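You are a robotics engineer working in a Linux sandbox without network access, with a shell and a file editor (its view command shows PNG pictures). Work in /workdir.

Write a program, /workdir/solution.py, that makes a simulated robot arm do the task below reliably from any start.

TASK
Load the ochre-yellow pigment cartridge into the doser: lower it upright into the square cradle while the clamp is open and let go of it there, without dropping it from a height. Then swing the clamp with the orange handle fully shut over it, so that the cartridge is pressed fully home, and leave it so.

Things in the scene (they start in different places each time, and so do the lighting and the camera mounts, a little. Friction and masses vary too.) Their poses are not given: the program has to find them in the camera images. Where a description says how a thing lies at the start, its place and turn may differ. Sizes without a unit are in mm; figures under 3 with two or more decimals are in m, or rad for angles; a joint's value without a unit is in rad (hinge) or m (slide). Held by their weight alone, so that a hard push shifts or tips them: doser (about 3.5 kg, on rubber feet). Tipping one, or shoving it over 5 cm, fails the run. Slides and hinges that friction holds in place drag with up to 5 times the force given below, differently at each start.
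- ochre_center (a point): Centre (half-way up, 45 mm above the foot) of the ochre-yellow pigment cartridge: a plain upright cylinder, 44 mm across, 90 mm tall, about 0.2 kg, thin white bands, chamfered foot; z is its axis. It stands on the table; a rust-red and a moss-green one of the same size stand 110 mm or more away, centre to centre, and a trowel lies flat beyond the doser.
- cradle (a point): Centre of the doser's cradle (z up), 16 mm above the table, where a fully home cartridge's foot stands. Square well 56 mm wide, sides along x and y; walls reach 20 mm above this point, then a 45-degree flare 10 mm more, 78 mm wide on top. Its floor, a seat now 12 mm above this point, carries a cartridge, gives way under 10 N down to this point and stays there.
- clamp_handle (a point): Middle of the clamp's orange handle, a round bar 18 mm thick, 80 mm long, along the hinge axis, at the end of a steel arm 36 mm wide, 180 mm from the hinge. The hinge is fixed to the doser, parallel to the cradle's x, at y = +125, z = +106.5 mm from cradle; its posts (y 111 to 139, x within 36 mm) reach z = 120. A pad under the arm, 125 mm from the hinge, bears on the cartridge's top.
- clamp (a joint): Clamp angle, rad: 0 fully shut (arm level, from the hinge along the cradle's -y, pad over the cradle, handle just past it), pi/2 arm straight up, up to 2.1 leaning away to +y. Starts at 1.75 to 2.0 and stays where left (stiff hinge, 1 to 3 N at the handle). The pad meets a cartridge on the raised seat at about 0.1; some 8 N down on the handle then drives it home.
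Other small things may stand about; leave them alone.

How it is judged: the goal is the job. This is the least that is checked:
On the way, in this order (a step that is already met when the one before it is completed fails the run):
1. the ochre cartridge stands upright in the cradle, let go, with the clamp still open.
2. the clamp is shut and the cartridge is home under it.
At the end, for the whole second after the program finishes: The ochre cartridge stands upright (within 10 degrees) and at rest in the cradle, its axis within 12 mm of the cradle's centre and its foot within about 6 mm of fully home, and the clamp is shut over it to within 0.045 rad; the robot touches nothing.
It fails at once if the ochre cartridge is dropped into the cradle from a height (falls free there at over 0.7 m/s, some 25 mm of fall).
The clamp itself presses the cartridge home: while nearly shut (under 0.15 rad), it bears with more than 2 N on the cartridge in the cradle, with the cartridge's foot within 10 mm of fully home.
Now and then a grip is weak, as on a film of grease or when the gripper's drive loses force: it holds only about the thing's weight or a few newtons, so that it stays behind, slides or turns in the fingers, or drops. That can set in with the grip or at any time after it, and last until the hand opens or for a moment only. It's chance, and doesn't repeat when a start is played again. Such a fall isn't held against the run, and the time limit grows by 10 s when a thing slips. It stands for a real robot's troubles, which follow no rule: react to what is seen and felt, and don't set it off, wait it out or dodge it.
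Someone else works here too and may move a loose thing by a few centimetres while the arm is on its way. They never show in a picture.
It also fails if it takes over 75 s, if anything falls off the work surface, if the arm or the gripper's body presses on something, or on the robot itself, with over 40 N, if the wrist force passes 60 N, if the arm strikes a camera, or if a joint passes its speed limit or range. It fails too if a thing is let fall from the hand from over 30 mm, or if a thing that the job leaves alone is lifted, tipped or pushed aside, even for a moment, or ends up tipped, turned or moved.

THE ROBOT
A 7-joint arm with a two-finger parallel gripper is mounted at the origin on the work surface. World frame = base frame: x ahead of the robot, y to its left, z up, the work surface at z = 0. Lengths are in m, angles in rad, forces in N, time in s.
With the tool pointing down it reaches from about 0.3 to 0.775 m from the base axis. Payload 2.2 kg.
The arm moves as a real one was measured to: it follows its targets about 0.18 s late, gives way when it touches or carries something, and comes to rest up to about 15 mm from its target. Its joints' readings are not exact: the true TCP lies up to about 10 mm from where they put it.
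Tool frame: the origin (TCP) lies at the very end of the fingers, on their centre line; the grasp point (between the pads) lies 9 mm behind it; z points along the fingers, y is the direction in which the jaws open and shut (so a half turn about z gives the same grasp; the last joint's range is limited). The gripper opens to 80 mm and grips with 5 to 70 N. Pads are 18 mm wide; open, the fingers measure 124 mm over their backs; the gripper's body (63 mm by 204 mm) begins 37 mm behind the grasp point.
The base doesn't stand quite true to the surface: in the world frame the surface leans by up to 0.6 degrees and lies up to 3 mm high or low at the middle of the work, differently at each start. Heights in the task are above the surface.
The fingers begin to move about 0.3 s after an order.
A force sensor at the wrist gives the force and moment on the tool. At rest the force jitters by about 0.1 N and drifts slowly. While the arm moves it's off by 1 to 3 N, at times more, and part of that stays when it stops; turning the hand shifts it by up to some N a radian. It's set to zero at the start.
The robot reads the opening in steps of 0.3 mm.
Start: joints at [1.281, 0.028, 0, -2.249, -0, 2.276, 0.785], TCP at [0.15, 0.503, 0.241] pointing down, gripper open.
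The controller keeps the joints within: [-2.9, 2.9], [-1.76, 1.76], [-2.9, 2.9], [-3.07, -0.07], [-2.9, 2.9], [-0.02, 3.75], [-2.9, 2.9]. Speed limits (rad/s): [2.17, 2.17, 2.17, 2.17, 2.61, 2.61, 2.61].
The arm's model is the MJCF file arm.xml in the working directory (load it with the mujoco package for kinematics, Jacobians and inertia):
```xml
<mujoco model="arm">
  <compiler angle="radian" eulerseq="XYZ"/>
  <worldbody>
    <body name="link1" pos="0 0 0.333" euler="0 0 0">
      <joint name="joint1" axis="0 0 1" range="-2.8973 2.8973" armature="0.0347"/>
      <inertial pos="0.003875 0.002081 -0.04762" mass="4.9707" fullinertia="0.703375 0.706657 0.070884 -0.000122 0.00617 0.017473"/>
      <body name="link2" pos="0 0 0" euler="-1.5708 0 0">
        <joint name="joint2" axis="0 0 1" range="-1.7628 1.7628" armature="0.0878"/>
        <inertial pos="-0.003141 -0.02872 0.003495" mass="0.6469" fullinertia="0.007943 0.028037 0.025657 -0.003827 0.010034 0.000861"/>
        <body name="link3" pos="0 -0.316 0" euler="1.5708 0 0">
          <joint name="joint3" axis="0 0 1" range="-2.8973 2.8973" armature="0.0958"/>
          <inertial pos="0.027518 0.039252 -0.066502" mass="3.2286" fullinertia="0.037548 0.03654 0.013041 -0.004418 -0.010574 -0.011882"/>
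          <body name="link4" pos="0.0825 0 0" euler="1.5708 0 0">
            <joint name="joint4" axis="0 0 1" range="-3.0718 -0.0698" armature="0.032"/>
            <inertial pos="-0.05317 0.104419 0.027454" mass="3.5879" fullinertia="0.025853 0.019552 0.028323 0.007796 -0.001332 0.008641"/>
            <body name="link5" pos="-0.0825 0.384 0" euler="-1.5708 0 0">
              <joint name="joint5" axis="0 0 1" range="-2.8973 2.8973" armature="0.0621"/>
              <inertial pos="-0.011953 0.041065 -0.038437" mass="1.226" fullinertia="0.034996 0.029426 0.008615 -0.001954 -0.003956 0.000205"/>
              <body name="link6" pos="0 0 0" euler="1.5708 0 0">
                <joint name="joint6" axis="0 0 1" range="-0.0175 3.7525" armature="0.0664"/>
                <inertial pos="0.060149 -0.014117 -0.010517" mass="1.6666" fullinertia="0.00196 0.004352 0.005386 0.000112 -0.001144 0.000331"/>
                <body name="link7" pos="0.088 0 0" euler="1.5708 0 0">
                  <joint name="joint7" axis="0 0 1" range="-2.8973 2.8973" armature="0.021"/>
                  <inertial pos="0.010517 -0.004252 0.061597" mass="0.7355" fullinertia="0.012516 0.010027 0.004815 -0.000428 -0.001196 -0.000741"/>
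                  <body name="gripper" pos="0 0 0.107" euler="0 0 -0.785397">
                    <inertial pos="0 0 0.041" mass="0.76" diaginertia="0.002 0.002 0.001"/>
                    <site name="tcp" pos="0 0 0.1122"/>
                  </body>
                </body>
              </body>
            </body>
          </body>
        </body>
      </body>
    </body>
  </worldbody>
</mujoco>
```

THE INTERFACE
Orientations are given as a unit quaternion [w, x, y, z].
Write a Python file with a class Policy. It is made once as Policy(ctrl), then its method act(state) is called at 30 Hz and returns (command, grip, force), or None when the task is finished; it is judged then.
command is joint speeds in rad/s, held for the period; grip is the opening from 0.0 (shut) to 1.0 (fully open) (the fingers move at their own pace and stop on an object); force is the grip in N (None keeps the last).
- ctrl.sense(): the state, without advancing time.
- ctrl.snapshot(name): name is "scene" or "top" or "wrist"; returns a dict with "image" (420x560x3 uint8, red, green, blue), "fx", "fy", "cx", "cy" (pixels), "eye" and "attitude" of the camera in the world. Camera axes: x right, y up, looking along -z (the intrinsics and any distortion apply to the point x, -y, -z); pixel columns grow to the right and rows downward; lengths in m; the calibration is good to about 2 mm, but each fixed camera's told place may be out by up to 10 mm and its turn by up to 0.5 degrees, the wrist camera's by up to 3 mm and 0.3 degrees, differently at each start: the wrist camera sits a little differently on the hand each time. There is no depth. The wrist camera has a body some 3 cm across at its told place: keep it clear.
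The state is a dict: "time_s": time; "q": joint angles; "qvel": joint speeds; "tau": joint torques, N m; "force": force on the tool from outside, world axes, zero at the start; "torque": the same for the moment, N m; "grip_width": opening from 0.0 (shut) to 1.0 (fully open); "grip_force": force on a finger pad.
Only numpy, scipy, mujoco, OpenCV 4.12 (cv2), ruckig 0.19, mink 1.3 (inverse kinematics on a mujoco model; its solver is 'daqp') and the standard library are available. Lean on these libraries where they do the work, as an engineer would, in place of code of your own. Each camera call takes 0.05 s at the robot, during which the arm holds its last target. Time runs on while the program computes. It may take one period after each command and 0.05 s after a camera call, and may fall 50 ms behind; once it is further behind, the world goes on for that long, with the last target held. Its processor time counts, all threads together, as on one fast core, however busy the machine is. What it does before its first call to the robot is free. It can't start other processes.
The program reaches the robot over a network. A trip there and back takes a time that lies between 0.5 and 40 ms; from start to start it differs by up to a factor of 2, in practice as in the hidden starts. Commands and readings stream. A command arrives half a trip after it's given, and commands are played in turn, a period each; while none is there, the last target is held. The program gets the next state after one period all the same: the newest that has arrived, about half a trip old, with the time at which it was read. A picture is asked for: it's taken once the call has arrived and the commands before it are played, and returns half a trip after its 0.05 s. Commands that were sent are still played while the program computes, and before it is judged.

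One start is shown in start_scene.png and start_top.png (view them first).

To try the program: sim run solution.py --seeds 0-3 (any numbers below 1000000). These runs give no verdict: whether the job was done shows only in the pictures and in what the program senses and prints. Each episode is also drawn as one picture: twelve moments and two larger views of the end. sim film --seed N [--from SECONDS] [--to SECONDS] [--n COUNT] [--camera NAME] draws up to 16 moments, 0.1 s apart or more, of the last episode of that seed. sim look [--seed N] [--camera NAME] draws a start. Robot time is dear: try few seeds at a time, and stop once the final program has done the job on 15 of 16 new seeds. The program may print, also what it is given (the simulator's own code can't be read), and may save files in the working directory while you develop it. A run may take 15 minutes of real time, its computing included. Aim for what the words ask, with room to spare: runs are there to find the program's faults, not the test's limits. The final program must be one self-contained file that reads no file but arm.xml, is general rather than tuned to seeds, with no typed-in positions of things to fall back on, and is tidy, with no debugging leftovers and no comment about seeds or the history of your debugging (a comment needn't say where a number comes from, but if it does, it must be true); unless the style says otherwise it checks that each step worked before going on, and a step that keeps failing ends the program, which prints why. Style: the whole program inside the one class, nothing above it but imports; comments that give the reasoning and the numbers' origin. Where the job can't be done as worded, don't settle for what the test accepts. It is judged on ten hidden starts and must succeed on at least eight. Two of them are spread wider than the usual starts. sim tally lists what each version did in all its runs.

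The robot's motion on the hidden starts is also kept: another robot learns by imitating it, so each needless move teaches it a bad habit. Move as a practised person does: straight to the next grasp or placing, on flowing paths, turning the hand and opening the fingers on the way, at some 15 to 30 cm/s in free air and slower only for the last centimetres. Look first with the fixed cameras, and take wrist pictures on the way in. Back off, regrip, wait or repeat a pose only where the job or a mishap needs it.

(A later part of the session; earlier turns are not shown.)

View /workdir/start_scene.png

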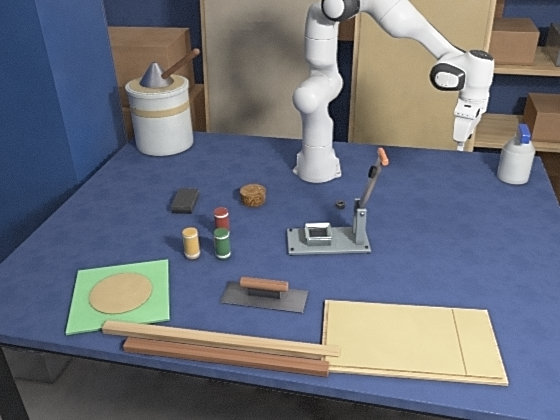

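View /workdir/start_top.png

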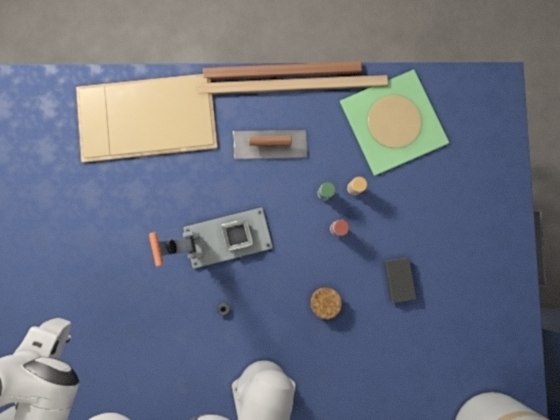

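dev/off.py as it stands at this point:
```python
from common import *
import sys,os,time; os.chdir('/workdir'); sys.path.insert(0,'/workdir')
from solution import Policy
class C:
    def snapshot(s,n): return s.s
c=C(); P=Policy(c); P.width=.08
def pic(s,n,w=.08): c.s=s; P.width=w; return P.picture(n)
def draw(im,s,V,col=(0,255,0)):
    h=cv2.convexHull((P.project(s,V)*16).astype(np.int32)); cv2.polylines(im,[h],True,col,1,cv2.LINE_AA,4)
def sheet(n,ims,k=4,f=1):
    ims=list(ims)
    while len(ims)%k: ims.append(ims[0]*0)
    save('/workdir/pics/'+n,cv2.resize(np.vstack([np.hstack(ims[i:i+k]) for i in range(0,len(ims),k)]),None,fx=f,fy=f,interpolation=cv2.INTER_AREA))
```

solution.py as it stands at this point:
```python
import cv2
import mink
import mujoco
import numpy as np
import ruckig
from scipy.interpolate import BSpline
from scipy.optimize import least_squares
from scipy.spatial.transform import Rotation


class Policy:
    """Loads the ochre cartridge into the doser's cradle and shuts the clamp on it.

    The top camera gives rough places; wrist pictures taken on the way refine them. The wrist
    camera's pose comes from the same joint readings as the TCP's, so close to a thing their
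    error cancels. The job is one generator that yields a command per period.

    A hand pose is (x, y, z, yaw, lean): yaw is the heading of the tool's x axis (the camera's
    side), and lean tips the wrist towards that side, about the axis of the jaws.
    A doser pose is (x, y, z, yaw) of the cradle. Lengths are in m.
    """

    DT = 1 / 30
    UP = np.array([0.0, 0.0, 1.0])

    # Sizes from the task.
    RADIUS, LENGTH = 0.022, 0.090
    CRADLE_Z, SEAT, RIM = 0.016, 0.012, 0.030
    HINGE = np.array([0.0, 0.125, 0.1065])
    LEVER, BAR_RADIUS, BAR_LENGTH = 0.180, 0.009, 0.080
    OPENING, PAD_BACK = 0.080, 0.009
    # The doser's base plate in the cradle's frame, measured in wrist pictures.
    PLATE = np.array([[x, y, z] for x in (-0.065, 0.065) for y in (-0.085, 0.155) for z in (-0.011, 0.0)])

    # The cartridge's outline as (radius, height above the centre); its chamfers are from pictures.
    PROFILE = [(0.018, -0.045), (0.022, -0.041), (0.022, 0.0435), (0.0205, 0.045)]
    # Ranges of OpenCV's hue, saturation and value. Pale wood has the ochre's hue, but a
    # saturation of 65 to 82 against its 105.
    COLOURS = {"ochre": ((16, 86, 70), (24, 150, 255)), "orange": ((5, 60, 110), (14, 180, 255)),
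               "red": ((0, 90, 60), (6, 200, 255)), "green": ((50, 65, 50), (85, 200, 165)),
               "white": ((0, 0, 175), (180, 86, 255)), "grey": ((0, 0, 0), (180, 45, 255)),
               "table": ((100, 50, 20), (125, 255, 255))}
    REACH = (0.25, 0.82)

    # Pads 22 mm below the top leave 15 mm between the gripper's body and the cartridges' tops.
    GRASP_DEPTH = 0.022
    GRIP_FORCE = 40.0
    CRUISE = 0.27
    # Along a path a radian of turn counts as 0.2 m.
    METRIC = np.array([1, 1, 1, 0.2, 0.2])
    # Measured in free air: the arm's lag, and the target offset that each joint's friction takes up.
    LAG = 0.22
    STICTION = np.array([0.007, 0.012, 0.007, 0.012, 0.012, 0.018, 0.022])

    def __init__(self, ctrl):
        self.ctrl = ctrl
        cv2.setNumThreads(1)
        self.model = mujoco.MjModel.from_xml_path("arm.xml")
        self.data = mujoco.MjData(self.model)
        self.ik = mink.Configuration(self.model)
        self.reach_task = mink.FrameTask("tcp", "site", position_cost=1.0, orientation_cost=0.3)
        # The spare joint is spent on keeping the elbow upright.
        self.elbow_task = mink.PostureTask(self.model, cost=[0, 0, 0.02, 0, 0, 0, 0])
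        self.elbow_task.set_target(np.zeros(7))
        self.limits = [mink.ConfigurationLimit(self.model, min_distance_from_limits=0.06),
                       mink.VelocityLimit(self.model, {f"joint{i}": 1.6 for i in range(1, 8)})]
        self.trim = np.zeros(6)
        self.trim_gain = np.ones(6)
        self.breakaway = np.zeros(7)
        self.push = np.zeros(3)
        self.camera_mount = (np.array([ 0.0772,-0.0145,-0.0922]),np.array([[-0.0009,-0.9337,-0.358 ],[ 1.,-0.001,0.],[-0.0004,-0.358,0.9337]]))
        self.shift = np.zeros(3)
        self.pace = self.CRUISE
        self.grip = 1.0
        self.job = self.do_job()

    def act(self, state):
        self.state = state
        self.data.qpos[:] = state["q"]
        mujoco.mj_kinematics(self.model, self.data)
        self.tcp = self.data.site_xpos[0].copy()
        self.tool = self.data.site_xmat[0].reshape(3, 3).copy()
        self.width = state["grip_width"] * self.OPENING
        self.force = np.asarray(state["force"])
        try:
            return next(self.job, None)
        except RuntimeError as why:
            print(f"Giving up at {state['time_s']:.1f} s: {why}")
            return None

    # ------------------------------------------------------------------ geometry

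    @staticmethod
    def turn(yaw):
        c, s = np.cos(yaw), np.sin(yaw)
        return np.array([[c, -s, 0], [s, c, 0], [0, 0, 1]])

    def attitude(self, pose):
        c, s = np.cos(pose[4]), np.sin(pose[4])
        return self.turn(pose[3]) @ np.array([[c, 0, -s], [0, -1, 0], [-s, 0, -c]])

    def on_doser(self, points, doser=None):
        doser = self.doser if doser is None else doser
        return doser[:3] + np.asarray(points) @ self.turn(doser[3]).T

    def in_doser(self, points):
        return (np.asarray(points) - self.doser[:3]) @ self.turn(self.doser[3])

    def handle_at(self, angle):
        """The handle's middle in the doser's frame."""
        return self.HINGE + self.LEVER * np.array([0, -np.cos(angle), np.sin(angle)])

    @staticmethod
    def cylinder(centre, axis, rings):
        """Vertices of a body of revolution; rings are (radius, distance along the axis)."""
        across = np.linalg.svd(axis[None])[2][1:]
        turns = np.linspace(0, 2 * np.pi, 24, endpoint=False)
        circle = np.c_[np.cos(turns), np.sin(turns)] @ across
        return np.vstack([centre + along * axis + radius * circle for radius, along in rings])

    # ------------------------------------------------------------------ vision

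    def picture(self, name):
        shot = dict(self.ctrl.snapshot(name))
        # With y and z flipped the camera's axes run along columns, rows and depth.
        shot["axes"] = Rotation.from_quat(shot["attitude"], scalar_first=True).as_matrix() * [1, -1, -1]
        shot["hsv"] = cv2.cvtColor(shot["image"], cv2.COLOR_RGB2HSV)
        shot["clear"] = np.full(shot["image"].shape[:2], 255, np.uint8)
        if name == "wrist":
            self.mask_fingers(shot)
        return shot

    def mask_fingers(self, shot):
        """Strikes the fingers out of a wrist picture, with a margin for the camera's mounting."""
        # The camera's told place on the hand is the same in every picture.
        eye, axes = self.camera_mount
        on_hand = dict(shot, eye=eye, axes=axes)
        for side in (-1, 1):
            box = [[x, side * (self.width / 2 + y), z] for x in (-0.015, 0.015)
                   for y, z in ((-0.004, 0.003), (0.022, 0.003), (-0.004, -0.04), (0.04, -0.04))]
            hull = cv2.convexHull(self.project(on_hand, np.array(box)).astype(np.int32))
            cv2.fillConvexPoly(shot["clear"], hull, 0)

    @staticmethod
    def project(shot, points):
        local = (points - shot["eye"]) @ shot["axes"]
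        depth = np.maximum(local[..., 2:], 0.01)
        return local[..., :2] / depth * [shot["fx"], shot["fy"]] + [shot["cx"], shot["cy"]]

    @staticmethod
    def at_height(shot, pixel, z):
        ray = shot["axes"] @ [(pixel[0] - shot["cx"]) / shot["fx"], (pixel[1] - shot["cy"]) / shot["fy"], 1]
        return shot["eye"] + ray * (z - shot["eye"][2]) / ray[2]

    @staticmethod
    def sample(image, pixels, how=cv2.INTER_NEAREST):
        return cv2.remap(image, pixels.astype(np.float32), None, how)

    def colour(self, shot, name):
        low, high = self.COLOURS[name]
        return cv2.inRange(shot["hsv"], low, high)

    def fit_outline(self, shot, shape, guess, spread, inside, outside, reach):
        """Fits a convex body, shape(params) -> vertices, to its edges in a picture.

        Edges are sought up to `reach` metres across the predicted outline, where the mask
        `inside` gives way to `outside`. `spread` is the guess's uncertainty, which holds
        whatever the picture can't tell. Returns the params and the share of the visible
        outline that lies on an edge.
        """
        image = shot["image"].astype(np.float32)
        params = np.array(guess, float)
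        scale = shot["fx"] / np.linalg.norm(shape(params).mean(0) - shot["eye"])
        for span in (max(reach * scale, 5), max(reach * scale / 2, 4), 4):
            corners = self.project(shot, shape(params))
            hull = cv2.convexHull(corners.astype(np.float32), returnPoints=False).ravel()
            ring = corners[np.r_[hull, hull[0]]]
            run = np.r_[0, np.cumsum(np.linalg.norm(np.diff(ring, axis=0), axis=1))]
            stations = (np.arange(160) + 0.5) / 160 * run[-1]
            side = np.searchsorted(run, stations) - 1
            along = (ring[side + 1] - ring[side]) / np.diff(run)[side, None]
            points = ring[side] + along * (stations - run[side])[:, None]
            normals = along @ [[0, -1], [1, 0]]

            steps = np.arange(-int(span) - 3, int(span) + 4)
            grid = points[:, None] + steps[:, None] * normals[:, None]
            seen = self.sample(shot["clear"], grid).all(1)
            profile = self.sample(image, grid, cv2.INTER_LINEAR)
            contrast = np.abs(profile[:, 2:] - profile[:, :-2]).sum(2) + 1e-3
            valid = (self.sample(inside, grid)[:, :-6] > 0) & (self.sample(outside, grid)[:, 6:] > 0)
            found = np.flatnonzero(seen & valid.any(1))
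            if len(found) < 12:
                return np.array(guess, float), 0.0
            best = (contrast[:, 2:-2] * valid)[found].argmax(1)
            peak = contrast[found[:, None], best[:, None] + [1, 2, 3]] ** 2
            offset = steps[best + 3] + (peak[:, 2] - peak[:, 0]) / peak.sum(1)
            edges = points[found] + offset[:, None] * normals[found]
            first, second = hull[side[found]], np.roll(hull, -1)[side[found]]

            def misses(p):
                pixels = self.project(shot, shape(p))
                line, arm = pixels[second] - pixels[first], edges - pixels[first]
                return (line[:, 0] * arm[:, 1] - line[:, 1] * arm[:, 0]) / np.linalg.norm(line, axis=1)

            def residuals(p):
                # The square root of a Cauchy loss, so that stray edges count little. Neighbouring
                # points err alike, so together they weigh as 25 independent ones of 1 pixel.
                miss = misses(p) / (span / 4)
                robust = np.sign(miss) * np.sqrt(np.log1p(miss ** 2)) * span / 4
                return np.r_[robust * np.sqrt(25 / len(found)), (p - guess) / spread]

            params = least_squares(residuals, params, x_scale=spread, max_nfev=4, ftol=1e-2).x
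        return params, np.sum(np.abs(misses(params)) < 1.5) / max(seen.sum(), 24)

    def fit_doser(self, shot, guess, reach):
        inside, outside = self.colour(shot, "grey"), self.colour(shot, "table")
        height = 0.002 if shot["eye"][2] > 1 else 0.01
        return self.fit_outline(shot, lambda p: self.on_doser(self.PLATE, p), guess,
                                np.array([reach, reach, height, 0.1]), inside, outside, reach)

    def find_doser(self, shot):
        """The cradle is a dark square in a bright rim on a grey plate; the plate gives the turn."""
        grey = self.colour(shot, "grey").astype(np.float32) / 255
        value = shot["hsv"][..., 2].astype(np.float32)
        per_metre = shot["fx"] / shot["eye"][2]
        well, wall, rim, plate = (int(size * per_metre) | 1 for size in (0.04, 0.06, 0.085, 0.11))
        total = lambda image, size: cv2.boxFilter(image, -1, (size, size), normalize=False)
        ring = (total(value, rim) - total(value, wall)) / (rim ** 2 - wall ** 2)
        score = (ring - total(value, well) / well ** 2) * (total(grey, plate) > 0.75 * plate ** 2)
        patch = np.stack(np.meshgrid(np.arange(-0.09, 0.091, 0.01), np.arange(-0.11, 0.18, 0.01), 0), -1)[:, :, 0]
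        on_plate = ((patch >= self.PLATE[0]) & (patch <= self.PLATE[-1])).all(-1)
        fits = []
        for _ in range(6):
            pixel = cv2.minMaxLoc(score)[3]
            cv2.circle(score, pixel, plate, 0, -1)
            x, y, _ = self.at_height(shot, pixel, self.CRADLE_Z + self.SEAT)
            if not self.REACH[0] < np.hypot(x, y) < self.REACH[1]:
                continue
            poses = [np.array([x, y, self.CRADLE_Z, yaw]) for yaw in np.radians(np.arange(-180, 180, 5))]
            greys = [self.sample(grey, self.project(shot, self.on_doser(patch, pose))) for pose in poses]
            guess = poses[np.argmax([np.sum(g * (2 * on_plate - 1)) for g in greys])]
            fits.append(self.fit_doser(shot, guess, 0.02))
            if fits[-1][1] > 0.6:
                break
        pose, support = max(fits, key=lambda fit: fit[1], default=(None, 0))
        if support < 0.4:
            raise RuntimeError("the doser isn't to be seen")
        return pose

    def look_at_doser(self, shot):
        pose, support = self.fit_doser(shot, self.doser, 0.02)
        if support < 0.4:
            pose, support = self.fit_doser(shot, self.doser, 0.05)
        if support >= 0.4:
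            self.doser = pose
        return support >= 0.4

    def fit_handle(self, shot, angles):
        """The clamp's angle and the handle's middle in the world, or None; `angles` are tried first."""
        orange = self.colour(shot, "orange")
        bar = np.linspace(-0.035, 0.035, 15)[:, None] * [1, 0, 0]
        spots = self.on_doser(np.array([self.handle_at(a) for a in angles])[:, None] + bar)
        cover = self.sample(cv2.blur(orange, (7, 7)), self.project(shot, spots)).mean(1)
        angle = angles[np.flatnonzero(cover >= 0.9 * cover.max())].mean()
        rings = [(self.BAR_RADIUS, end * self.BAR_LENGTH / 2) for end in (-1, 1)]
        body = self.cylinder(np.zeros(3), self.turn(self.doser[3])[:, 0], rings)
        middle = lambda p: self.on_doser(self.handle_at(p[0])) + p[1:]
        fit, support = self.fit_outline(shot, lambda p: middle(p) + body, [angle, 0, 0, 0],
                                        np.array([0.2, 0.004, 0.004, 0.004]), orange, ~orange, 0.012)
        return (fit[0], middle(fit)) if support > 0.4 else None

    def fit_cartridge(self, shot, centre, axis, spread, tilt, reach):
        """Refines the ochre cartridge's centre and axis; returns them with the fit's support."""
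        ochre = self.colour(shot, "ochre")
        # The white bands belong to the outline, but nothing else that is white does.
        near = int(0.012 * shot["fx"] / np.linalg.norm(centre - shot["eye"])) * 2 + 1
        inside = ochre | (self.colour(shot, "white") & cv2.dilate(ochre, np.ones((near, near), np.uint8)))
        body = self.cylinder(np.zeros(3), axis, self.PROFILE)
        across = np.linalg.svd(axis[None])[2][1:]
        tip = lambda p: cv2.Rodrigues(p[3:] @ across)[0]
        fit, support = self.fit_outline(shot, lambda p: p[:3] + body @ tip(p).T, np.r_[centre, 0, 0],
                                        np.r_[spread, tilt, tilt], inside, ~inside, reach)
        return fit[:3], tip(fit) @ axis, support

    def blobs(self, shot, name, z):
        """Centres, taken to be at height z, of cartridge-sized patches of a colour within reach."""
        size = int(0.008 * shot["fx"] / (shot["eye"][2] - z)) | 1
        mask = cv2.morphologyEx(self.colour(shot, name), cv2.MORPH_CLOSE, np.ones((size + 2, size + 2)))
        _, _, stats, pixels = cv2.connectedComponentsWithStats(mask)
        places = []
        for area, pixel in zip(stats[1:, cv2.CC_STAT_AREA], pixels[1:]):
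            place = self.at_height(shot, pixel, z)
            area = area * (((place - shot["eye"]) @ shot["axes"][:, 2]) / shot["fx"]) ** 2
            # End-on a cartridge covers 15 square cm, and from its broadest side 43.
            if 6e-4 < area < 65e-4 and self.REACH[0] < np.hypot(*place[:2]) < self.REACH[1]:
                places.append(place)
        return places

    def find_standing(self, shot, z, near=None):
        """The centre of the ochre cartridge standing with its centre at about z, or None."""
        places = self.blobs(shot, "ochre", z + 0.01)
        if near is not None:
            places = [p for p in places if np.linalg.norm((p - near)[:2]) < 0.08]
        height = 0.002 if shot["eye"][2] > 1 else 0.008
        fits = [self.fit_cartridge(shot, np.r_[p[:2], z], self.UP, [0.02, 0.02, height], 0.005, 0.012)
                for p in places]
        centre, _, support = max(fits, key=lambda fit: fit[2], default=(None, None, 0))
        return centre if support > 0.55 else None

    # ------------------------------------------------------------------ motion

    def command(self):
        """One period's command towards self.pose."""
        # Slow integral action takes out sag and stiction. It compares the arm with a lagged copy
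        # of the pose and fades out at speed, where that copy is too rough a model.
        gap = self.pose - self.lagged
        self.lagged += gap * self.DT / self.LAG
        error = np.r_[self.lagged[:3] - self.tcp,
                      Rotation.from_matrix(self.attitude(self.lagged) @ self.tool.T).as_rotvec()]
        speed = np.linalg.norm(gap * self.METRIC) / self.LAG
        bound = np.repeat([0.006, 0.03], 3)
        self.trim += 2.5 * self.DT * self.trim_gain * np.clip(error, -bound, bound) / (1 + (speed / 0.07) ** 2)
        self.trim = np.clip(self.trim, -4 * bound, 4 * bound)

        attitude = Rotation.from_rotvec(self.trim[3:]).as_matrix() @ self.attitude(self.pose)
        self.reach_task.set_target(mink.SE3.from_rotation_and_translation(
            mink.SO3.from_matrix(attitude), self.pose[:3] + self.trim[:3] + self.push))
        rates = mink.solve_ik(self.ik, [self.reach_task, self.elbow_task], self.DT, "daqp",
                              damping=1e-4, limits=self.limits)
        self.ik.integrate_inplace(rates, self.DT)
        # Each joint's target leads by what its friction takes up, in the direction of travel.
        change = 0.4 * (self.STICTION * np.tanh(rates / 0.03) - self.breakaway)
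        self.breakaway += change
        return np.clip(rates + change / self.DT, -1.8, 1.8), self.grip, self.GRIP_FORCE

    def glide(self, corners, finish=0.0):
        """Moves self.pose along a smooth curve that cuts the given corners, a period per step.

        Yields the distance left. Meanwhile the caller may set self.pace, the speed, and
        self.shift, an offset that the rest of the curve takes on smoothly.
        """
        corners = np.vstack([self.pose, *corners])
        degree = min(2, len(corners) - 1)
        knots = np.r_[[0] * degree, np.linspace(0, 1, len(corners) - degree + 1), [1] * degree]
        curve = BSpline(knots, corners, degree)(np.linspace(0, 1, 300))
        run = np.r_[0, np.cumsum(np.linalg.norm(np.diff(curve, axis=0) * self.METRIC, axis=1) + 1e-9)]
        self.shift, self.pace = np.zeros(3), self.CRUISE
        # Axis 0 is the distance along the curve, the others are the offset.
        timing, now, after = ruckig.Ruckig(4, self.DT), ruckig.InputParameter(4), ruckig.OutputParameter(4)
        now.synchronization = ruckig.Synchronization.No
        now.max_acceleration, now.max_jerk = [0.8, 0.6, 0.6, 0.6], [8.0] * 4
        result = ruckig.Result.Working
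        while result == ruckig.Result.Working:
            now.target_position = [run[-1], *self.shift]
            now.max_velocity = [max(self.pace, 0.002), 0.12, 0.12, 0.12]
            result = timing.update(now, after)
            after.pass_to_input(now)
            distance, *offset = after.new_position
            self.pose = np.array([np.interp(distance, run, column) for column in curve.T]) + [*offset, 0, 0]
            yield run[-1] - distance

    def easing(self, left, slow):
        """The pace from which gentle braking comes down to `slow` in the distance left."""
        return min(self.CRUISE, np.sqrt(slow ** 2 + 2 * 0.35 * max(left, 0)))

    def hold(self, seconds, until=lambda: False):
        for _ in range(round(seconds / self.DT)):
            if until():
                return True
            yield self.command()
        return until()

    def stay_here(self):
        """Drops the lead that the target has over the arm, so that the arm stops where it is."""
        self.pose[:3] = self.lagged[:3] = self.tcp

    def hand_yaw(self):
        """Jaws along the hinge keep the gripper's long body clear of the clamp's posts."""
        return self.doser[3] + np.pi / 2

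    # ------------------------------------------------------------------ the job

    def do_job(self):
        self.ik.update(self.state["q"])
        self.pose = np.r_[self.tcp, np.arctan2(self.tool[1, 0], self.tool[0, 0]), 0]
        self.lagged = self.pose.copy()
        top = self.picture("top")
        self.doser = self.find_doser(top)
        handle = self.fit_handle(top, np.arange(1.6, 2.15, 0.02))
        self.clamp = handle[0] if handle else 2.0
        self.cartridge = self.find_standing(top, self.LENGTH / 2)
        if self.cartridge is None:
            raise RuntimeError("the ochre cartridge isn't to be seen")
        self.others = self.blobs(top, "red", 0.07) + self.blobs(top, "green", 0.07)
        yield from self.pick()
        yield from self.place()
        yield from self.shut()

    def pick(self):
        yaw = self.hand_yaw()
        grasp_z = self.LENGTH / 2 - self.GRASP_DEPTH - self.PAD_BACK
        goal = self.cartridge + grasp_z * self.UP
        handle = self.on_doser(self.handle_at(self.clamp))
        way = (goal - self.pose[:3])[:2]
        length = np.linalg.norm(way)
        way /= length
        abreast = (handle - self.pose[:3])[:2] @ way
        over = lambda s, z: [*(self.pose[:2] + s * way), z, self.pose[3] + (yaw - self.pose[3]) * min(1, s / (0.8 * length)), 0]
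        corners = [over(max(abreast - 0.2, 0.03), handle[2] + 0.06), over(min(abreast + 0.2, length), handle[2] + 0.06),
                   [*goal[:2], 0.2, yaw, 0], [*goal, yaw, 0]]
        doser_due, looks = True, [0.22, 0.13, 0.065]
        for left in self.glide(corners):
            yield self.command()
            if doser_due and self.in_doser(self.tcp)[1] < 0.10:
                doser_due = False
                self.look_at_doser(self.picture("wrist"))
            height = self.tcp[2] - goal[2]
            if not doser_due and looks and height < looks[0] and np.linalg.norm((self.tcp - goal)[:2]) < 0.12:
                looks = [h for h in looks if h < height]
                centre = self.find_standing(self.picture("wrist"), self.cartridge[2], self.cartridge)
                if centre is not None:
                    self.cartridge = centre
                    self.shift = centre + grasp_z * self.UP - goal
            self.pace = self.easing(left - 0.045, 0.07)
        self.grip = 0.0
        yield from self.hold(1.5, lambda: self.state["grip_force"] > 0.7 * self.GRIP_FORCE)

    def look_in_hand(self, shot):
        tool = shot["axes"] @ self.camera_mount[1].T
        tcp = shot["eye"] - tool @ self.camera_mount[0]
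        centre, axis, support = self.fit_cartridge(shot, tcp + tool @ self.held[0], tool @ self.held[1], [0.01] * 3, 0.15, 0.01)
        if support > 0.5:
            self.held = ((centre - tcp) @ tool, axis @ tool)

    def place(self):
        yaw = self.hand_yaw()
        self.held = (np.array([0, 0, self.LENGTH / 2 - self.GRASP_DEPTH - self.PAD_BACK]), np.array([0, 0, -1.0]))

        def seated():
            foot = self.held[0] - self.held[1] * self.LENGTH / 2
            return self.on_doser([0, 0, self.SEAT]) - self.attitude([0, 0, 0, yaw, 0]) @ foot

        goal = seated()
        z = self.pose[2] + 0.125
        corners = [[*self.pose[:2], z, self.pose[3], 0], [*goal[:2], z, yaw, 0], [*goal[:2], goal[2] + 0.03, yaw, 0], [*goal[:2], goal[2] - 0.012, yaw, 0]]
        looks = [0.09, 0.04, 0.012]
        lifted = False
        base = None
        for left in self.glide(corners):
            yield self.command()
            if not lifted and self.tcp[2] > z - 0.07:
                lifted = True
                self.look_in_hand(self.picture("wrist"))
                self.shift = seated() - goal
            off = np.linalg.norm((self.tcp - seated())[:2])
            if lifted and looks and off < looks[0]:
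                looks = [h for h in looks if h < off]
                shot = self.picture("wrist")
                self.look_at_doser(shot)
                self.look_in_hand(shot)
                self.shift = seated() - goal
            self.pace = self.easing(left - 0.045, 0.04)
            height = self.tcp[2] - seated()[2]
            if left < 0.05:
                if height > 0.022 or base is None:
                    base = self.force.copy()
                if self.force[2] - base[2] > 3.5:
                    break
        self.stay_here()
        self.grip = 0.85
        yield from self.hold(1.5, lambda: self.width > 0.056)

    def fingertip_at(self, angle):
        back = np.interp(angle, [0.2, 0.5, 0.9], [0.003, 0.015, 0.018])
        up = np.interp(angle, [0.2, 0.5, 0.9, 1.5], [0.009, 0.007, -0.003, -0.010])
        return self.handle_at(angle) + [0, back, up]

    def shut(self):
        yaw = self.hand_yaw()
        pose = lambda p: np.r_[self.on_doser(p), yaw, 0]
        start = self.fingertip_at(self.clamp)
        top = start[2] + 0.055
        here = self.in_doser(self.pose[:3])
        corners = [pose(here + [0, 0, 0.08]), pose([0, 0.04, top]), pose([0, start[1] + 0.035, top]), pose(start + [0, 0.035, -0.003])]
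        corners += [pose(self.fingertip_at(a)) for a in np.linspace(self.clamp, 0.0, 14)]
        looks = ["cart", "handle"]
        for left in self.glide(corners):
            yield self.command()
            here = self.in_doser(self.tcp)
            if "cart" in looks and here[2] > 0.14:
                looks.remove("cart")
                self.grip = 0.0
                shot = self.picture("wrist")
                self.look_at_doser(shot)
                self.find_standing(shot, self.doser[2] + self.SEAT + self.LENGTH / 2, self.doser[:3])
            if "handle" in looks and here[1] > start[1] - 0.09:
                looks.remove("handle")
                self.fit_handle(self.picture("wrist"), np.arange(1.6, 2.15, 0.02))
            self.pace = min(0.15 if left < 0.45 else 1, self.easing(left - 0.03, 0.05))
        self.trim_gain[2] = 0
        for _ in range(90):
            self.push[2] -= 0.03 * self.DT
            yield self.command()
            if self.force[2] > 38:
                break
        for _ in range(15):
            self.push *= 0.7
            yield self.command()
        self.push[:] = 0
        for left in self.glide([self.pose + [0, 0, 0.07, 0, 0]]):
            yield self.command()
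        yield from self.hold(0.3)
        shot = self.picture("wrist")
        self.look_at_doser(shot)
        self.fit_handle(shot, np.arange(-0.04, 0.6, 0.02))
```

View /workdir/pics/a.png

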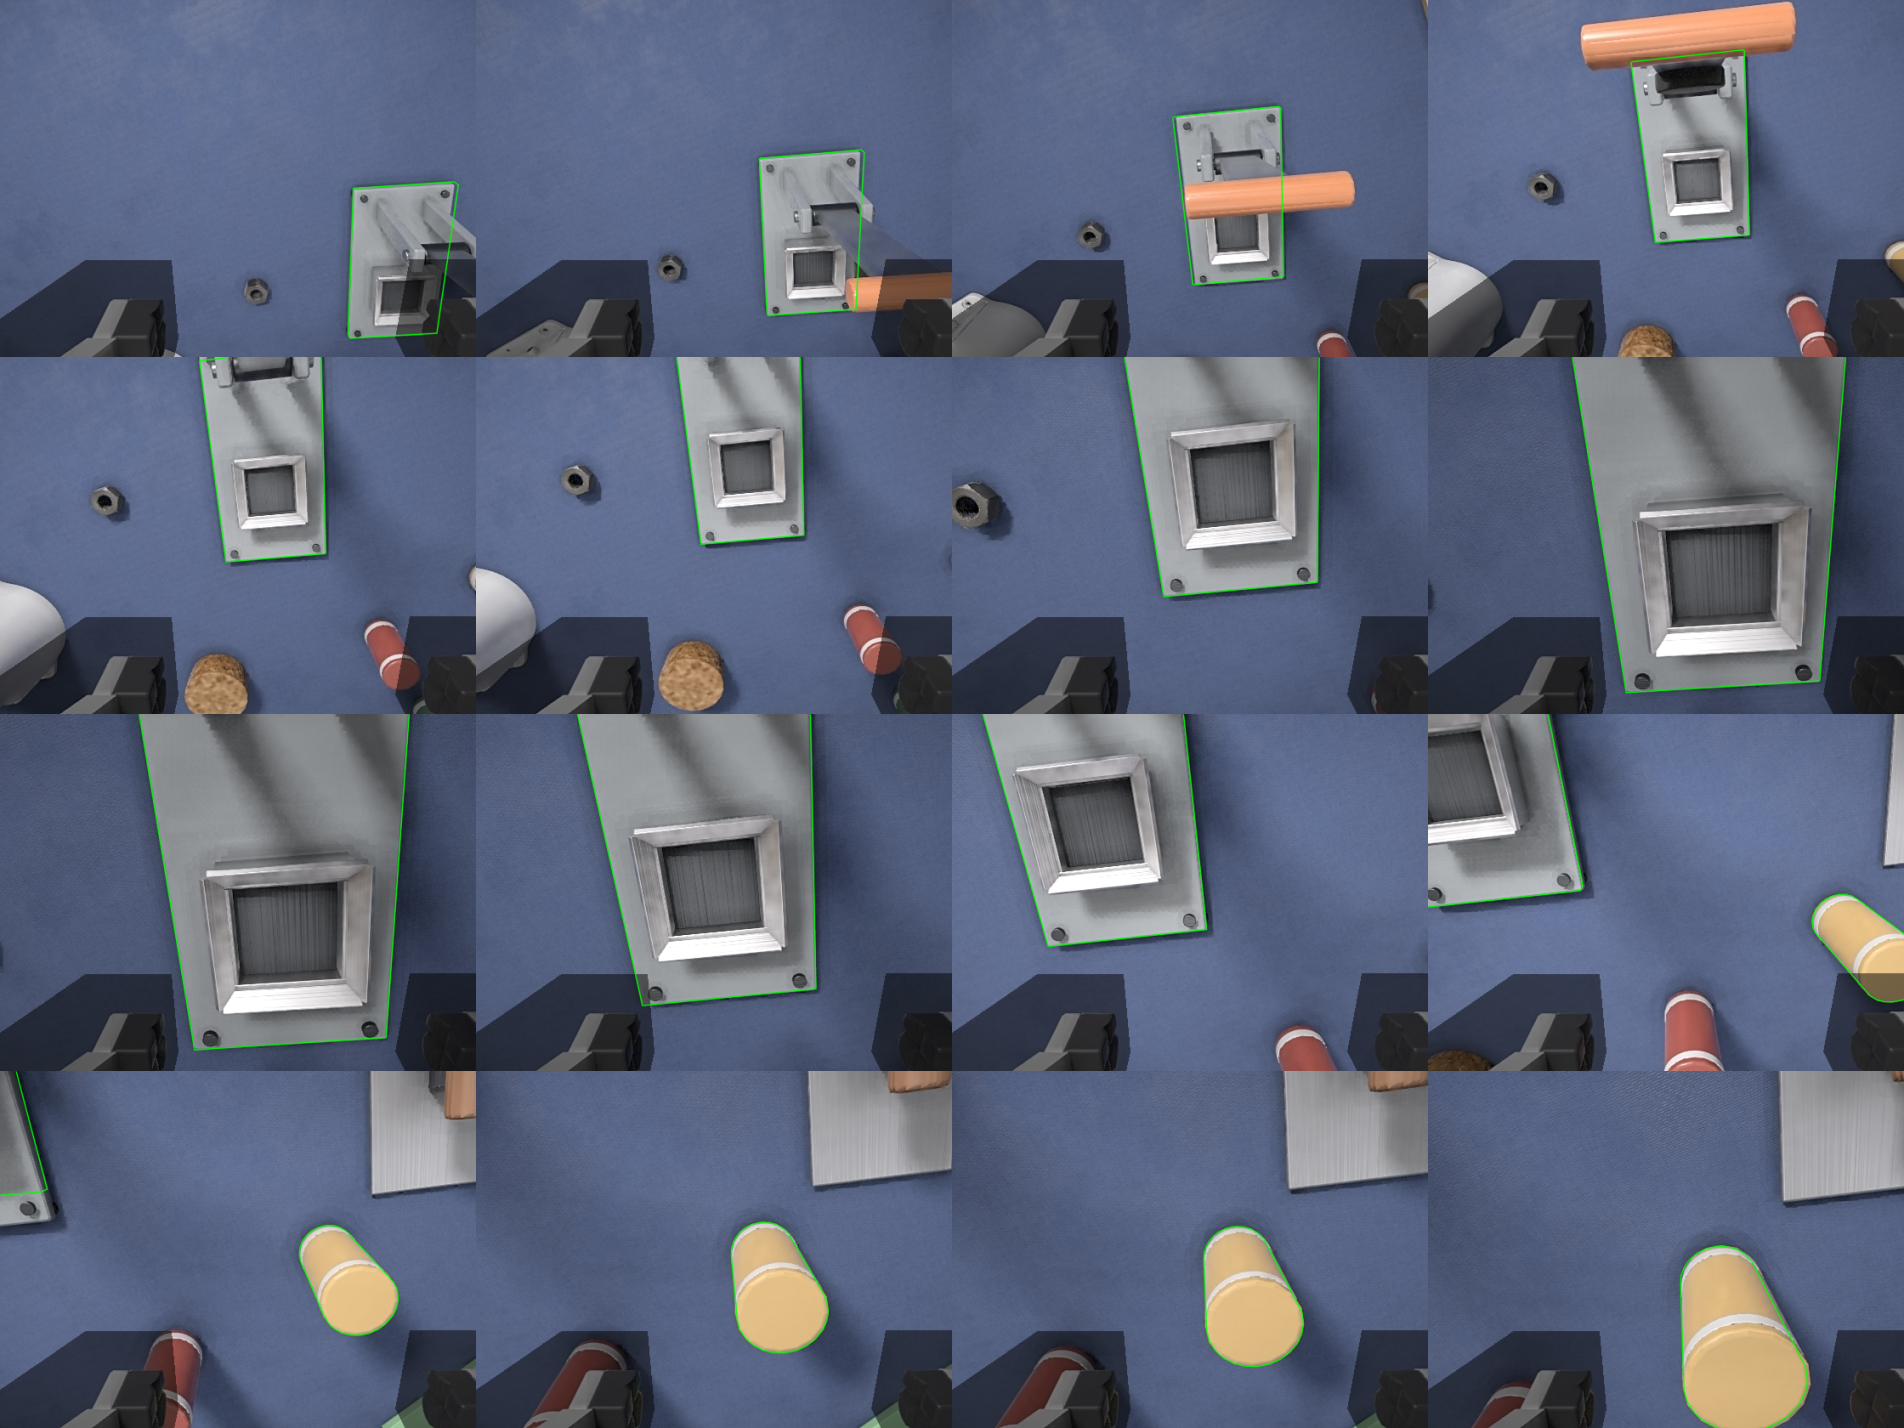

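```bash
cd /workdir/dev; cat > t2.py <<'E'
from off import *
for k,f in enumerate(sorted(glob.glob('data/p1*'))):
    log,pics,info=pickle.load(open(f,'rb')); D=[np.array([.428,.038,.016,-.26]),np.array([.538,.145,.013,.30])][k]
    for x in pics[7:17]:
        s=pic(x,'wrist'); p,su=P.fit_doser(s,D,.03)
        def shape(q):
            V=P.PLATE.copy(); V[V[:,1]>0,1]+=q[6]
            return P.on_doser(V@Rot.from_rotvec([q[4],q[5],0]).as_matrix().T,q[:4])
        q,su2=P.fit_outline(s,shape,np.r_[p,0,0,0],np.array([.02,.02,.02,.1,.1,.1,.02]),P.colour(s,'grey'),P.colour(s,'table'),.02)
        print(s['eye'],p,round(su,2),q,round(su2,2))
    s=pic(pics[0],'top');p=P.find_doser(s); q,su2=P.fit_outline(s,shape,np.r_[p,0,0,0],np.array([.02,.02,.002,.1,.001,.001,.02]),P.colour(s,'grey'),P.colour(s,'table'),.02);print('top',q,su2)
    ims=[]
    for i in (11,12,13):
        s=pic(pics[i],'wrist'); P.doser,su=P.fit_doser(s,D,.03); im=s['image'].copy()
        sq=lambda h,z:P.on_doser([[x,y,z] for x in(-h,h) for y in (-h,h)])
        draw(im,s,sq(.028,.02));draw(im,s,sq(.039,.03),(255,0,0));draw(im,s,P.on_doser(P.PLATE)); ims.append(im)
    sheet(f'b{k}.png',ims,3,1.15)
E
python t2.py
```

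View /workdir/pics/b0.png

View /workdir/pics/b1.png

```text
[0.4154 0.3658 0.4781] [ 0.4422  0.0519  0.0355 -0.2674] 0.69 [ 0.4422  0.0482  0.0265 -0.2717 -0.0681 -0.0179 -0.0011] 0.75
[0.4655 0.2845 0.476 ] [ 0.4363  0.046   0.0304 -0.2653] 0.5 [ 0.4353  0.0351  0.019  -0.2665 -0.0146 -0.0197  0.0088] 0.86
[0.4684 0.2071 0.4613] [ 0.4311  0.0325  0.0167 -0.2658] 0.78 [ 0.4311  0.0329  0.0168 -0.2653 -0.0066 -0.0169 -0.    ] 0.78
[0.4464 0.1503 0.4543] [ 0.4282  0.0328  0.0159 -0.2648] 1.0 [ 0.4283  0.0335  0.0163 -0.2645 -0.0126 -0.016   0.    ] 1.0
[0.4345 0.124  0.4493] [ 0.4267  0.0331  0.0158 -0.2653] 1.0 [ 0.4267  0.0336  0.0159 -0.265  -0.0119 -0.0131  0.    ] 1.0
[0.4255 0.1147 0.2915] [ 0.4249  0.0412  0.0163 -0.2547] 1.0 [ 0.4248  0.0415  0.0162 -0.2544 -0.0054 -0.0121  0.    ] 0.99
[0.4324 0.1457 0.2119] [ 0.425   0.0419  0.0164 -0.2501] 0.86 [ 0.4253  0.0442  0.0163 -0.2502 -0.0005 -0.0126  0.    ] 0.99
[0.4345 0.1459 0.214 ] [ 0.425   0.0415  0.0164 -0.2502] 0.87 [ 0.4254  0.044   0.0163 -0.2503 -0.0004 -0.0128  0.    ] 0.98
[0.4551 0.1199 0.2456] [ 0.4246  0.0414  0.0159 -0.2532] 1.0 [ 0.4245  0.0418  0.0161 -0.2525 -0.0041 -0.0106 -0.    ] 1.0
[0.4962 0.0659 0.2834] [ 0.422   0.0372  0.0145 -0.2577] 1.0 [ 0.4221  0.0377  0.0149 -0.2552 -0.0077 -0.0086 -0.    ] 1.0
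top [ 0.4236  0.0534  0.0161 -0.2941 -0.     -0.      0.0113] 0.89375
[0.4058 0.4074 0.476 ] [0.5518 0.1499 0.0302 0.2919] 0.59 [ 0.5552  0.1398  0.0189  0.2935 -0.0203 -0.0204  0.0072] 0.84
[0.4555 0.333  0.4679] [0.5441 0.1707 0.057  0.2918] 0.48 [ 0.5508  0.1386  0.0189  0.2906 -0.0386 -0.0017  0.0307] 0.81
[0.4844 0.2691 0.4608] [0.5491 0.1326 0.0133 0.2953] 0.8 [ 0.5483  0.1344  0.0147  0.2935 -0.0276 -0.01    0.0098] 0.89
[0.4979 0.2312 0.4545] [0.5469 0.132  0.0122 0.2955] 1.0 [ 0.5463  0.1335  0.0134  0.2941 -0.025  -0.0032 -0.    ] 0.98
[0.5002 0.225  0.4534] [0.5466 0.1318 0.0118 0.2958] 1.0 [ 0.546   0.1332  0.0128  0.2938 -0.03   -0.0049  0.    ] 0.98
[0.5048 0.2173 0.2902] [0.5426 0.1386 0.0131 0.3053] 0.97 [ 0.5419  0.1402  0.0136  0.3024 -0.0268 -0.0068 -0.    ] 0.93
[0.4893 0.2485 0.2106] [0.5429 0.1427 0.0131 0.3121] 0.87 [ 0.5422  0.1435  0.0144  0.3066 -0.0208 -0.0021  0.    ] 0.96
[0.49   0.2485 0.2125] [0.5429 0.1429 0.0132 0.3118] 0.85 [ 0.5422  0.143   0.0141  0.307  -0.0194 -0.0137  0.    ] 0.97
[0.5188 0.2423 0.2473] [0.5435 0.1385 0.0128 0.3063] 0.98 [ 0.5425  0.1408  0.0138  0.3047 -0.0226 -0.0066  0.    ] 1.0
[0.5827 0.2383 0.2823] [0.5433 0.1342 0.0119 0.2961] 1.0 [ 0.543   0.1361  0.013   0.3012 -0.0228 -0.0041  0.    ] 0.99
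top [ 0.5251  0.1664  0.0156  0.2702 -0.      0.      0.008 ] 0.86875
```

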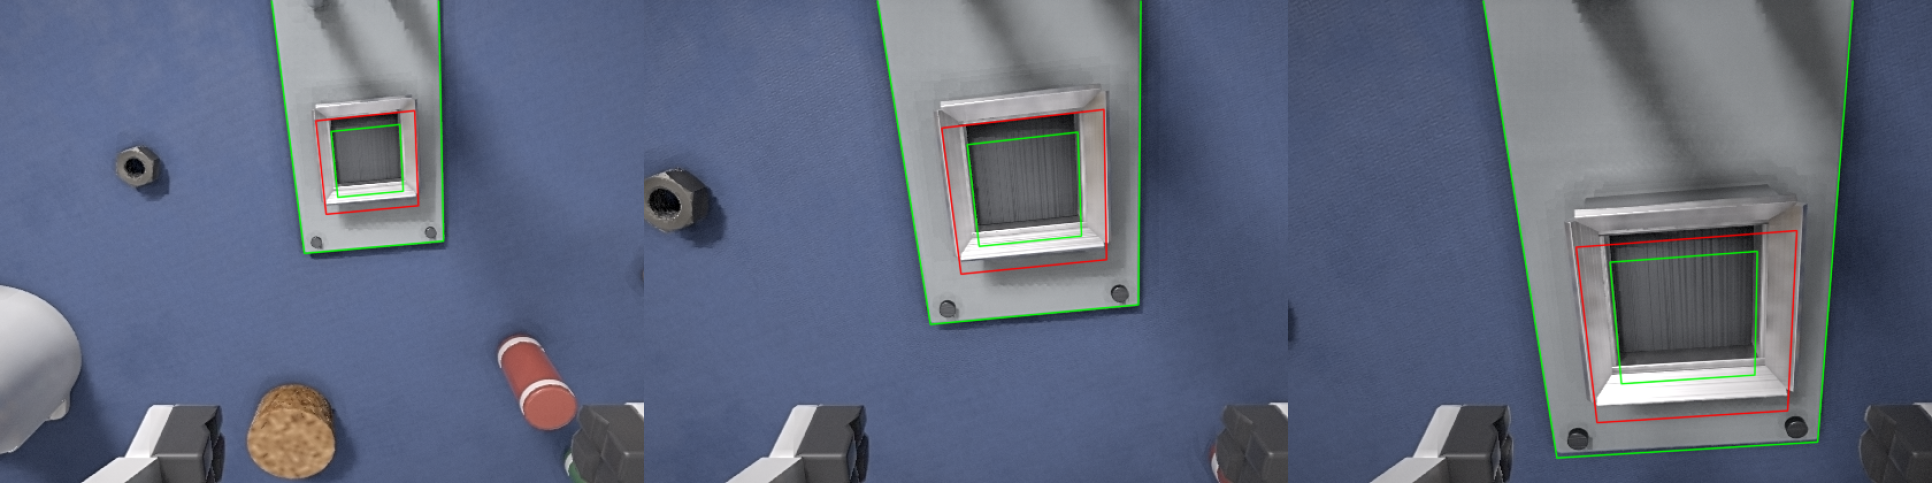

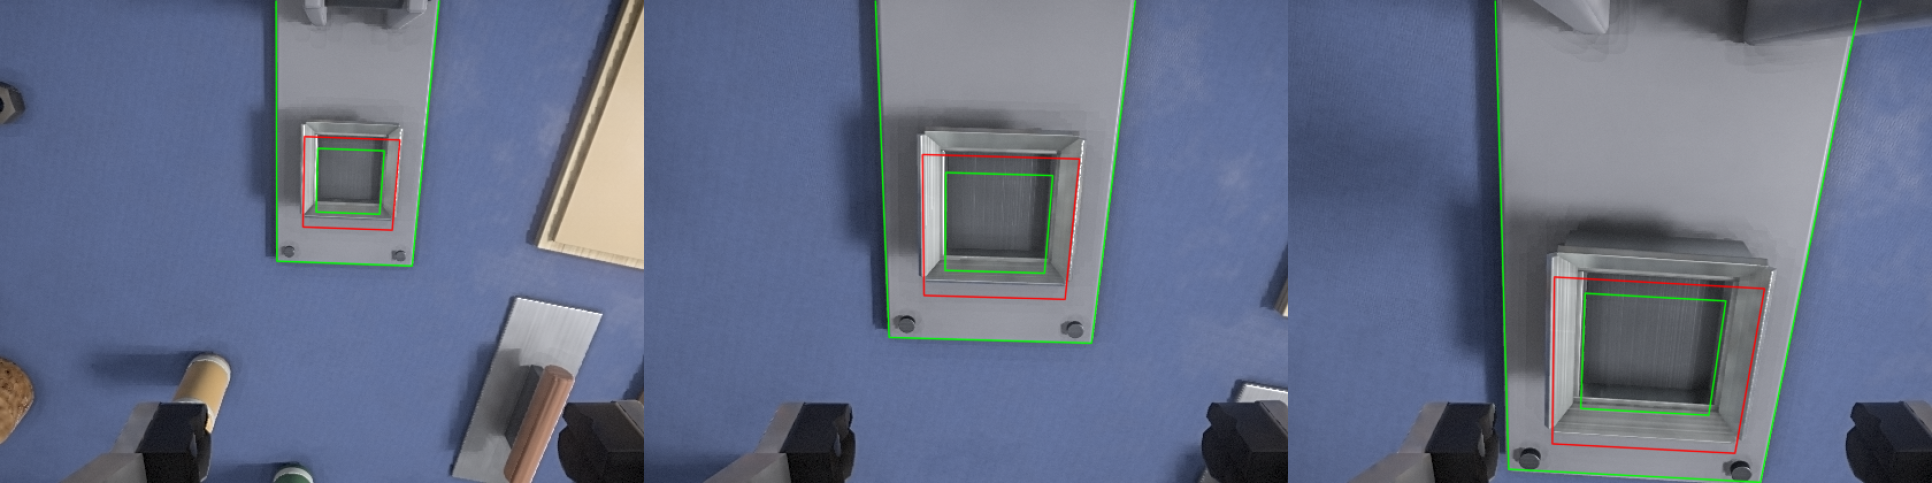

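```bash
cd /workdir; python - <<'E'
s=open('solution.py').read()
s=s.replace("(-0.085, 0.155)","(-0.095, 0.155)")
s=s.replace("(max(reach * scale, 5), max(reach * scale / 2, 4), 4)","np.maximum(reach * scale * np.array([1, 0.6, 0.3, 0]), 4)")
s=s.replace("max_nfev=4, ftol=1e-2","max_nfev=6, ftol=1e-3")
s=s.replace("np.arange(-0.11, 0.18, 0.01)","np.arange(-0.12, 0.18, 0.01)")
s=s.replace("(-0.015, 0.015)\n","(-0.012, 0.012)\n")
s=s.replace('((50, 65, 50), (85, 200, 165))','((45, 55, 50), (88, 200, 175))')
open('solution.py','w').write(s)
E
cat > dev/wrap.py <<'E'

import pickle, time, sys, traceback
Base = Policy
np.set_printoptions(precision=4, suppress=True, linewidth=170)
class Policy(Base):
    def __init__(s, ctrl):
        super().__init__(ctrl); s.L=[]; s.PICS=[]; s.EV=[]; s.t0=None
    def act(s, st):
        t=time.process_time()
        try: r=super().act(st)
        except Exception: print(traceback.format_exc()); r=None
        g=s.job; names=[]
        while g is not None and getattr(g,'gi_frame',None) is not None: names.append(g.gi_code.co_name); g=g.gi_yieldfrom
        s.L.append(dict(st,tcp=s.tcp,tool=s.tool,pose=s.pose.copy(),trim=s.trim.copy(),push=s.push.copy(),grip=s.grip,ph='/'.join(names[1:]),doser=getattr(s,'doser',None),cpu=time.process_time()-t))
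        r=s.hook(r)
        if r is None:
            name='data/r_%d.pkl'%time.time_ns(); print(name); pickle.dump((s.L,s.PICS,s.EV),open(name,'wb'))
        return r
    def hook(s,r): return r
    def picture(s,n):
        x=super().picture(n); s.PICS.append(dict({k:v for k,v in x.items() if k not in('hsv','clear')},name=n,t=s.state['time_s'],width=s.width,draw=[])); return x
    def fit_outline(s,shot,shape,*a,**k):
        p,su=super().fit_outline(shot,shape,*a,**k)
        for x in s.PICS[::-1]:
            if x['image'] is shot['image']: x['draw'].append((shape(p),su)); break
        s.EV.append((s.state['time_s'],sys._getframe(1).f_code.co_name,p,round(su,2))); return p,su
    def look_in_hand(s,*a):
        r=super().look_in_hand(*a); s.EV.append((s.state['time_s'],'held',np.r_[s.held[0],s.held[1]],r)); return r
E
cat > dev/go.sh <<'E'
#!/bin/bash
cd /workdir; cat solution.py dev/wrap.py $2 > dev/dbg.py; sim run dev/dbg.py --seeds $1
E
chmod +x dev/go.sh
cat > dev/show.py <<'E'
from off import *
f=sys.argv[1]; L,PICS,EV=pickle.load(open(f,'rb'))
for e in EV: print(round(e[0],2),*e[1:])
if len(sys.argv)>2:
  a,b,k=map(float,sys.argv[2:5])
  for l in L[::int(k)]:
    if a<=l['time_s']<=b:
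        P.doser=l['doser']; print('%.2f'%l['time_s'],l['ph'],'tcp',(P.in_doser(l['tcp'])*1e3).round(1),'ref',(P.in_doser(l['pose'][:3])*1e3).round(1),'F',(l['force']@P.turn(P.doser[3])).round(1),'w %.1f g %.1f'%(l['grip_width']*80,l['grip_force']),'push %.0f'%(l['push'][2]*1e3),'tilt',np.degrees(l['tool'][:2,2]).round(1))
ims=[]
for x in PICS:
    im=x['image'].copy()
    for V,su in x['draw']: draw(im,x,V,(0,255,0) if su>.5 else (255,0,0))
    cv2.putText(im,'%.1f'%x['t'],(5,25),0,.8,(255,255,0),2); ims.append(im)
sheet('a.png',ims,4,.85); print('cpu',np.sort([l['cpu'] for l in L])[-5:])
E
dev/go.sh 0
```

```text
seed 0: ran (19.05 s)
  peaks (forces smoothed over 0.04 s; joint_speed as a share of its limit): {'wrist_N': 43.0, 'joint_speed': 0.36}
  printed:
    data/r_1799214355258931654.pkl
seed 0 drawn, picture: /workdir/pics/film_9_0.png
1 run
```

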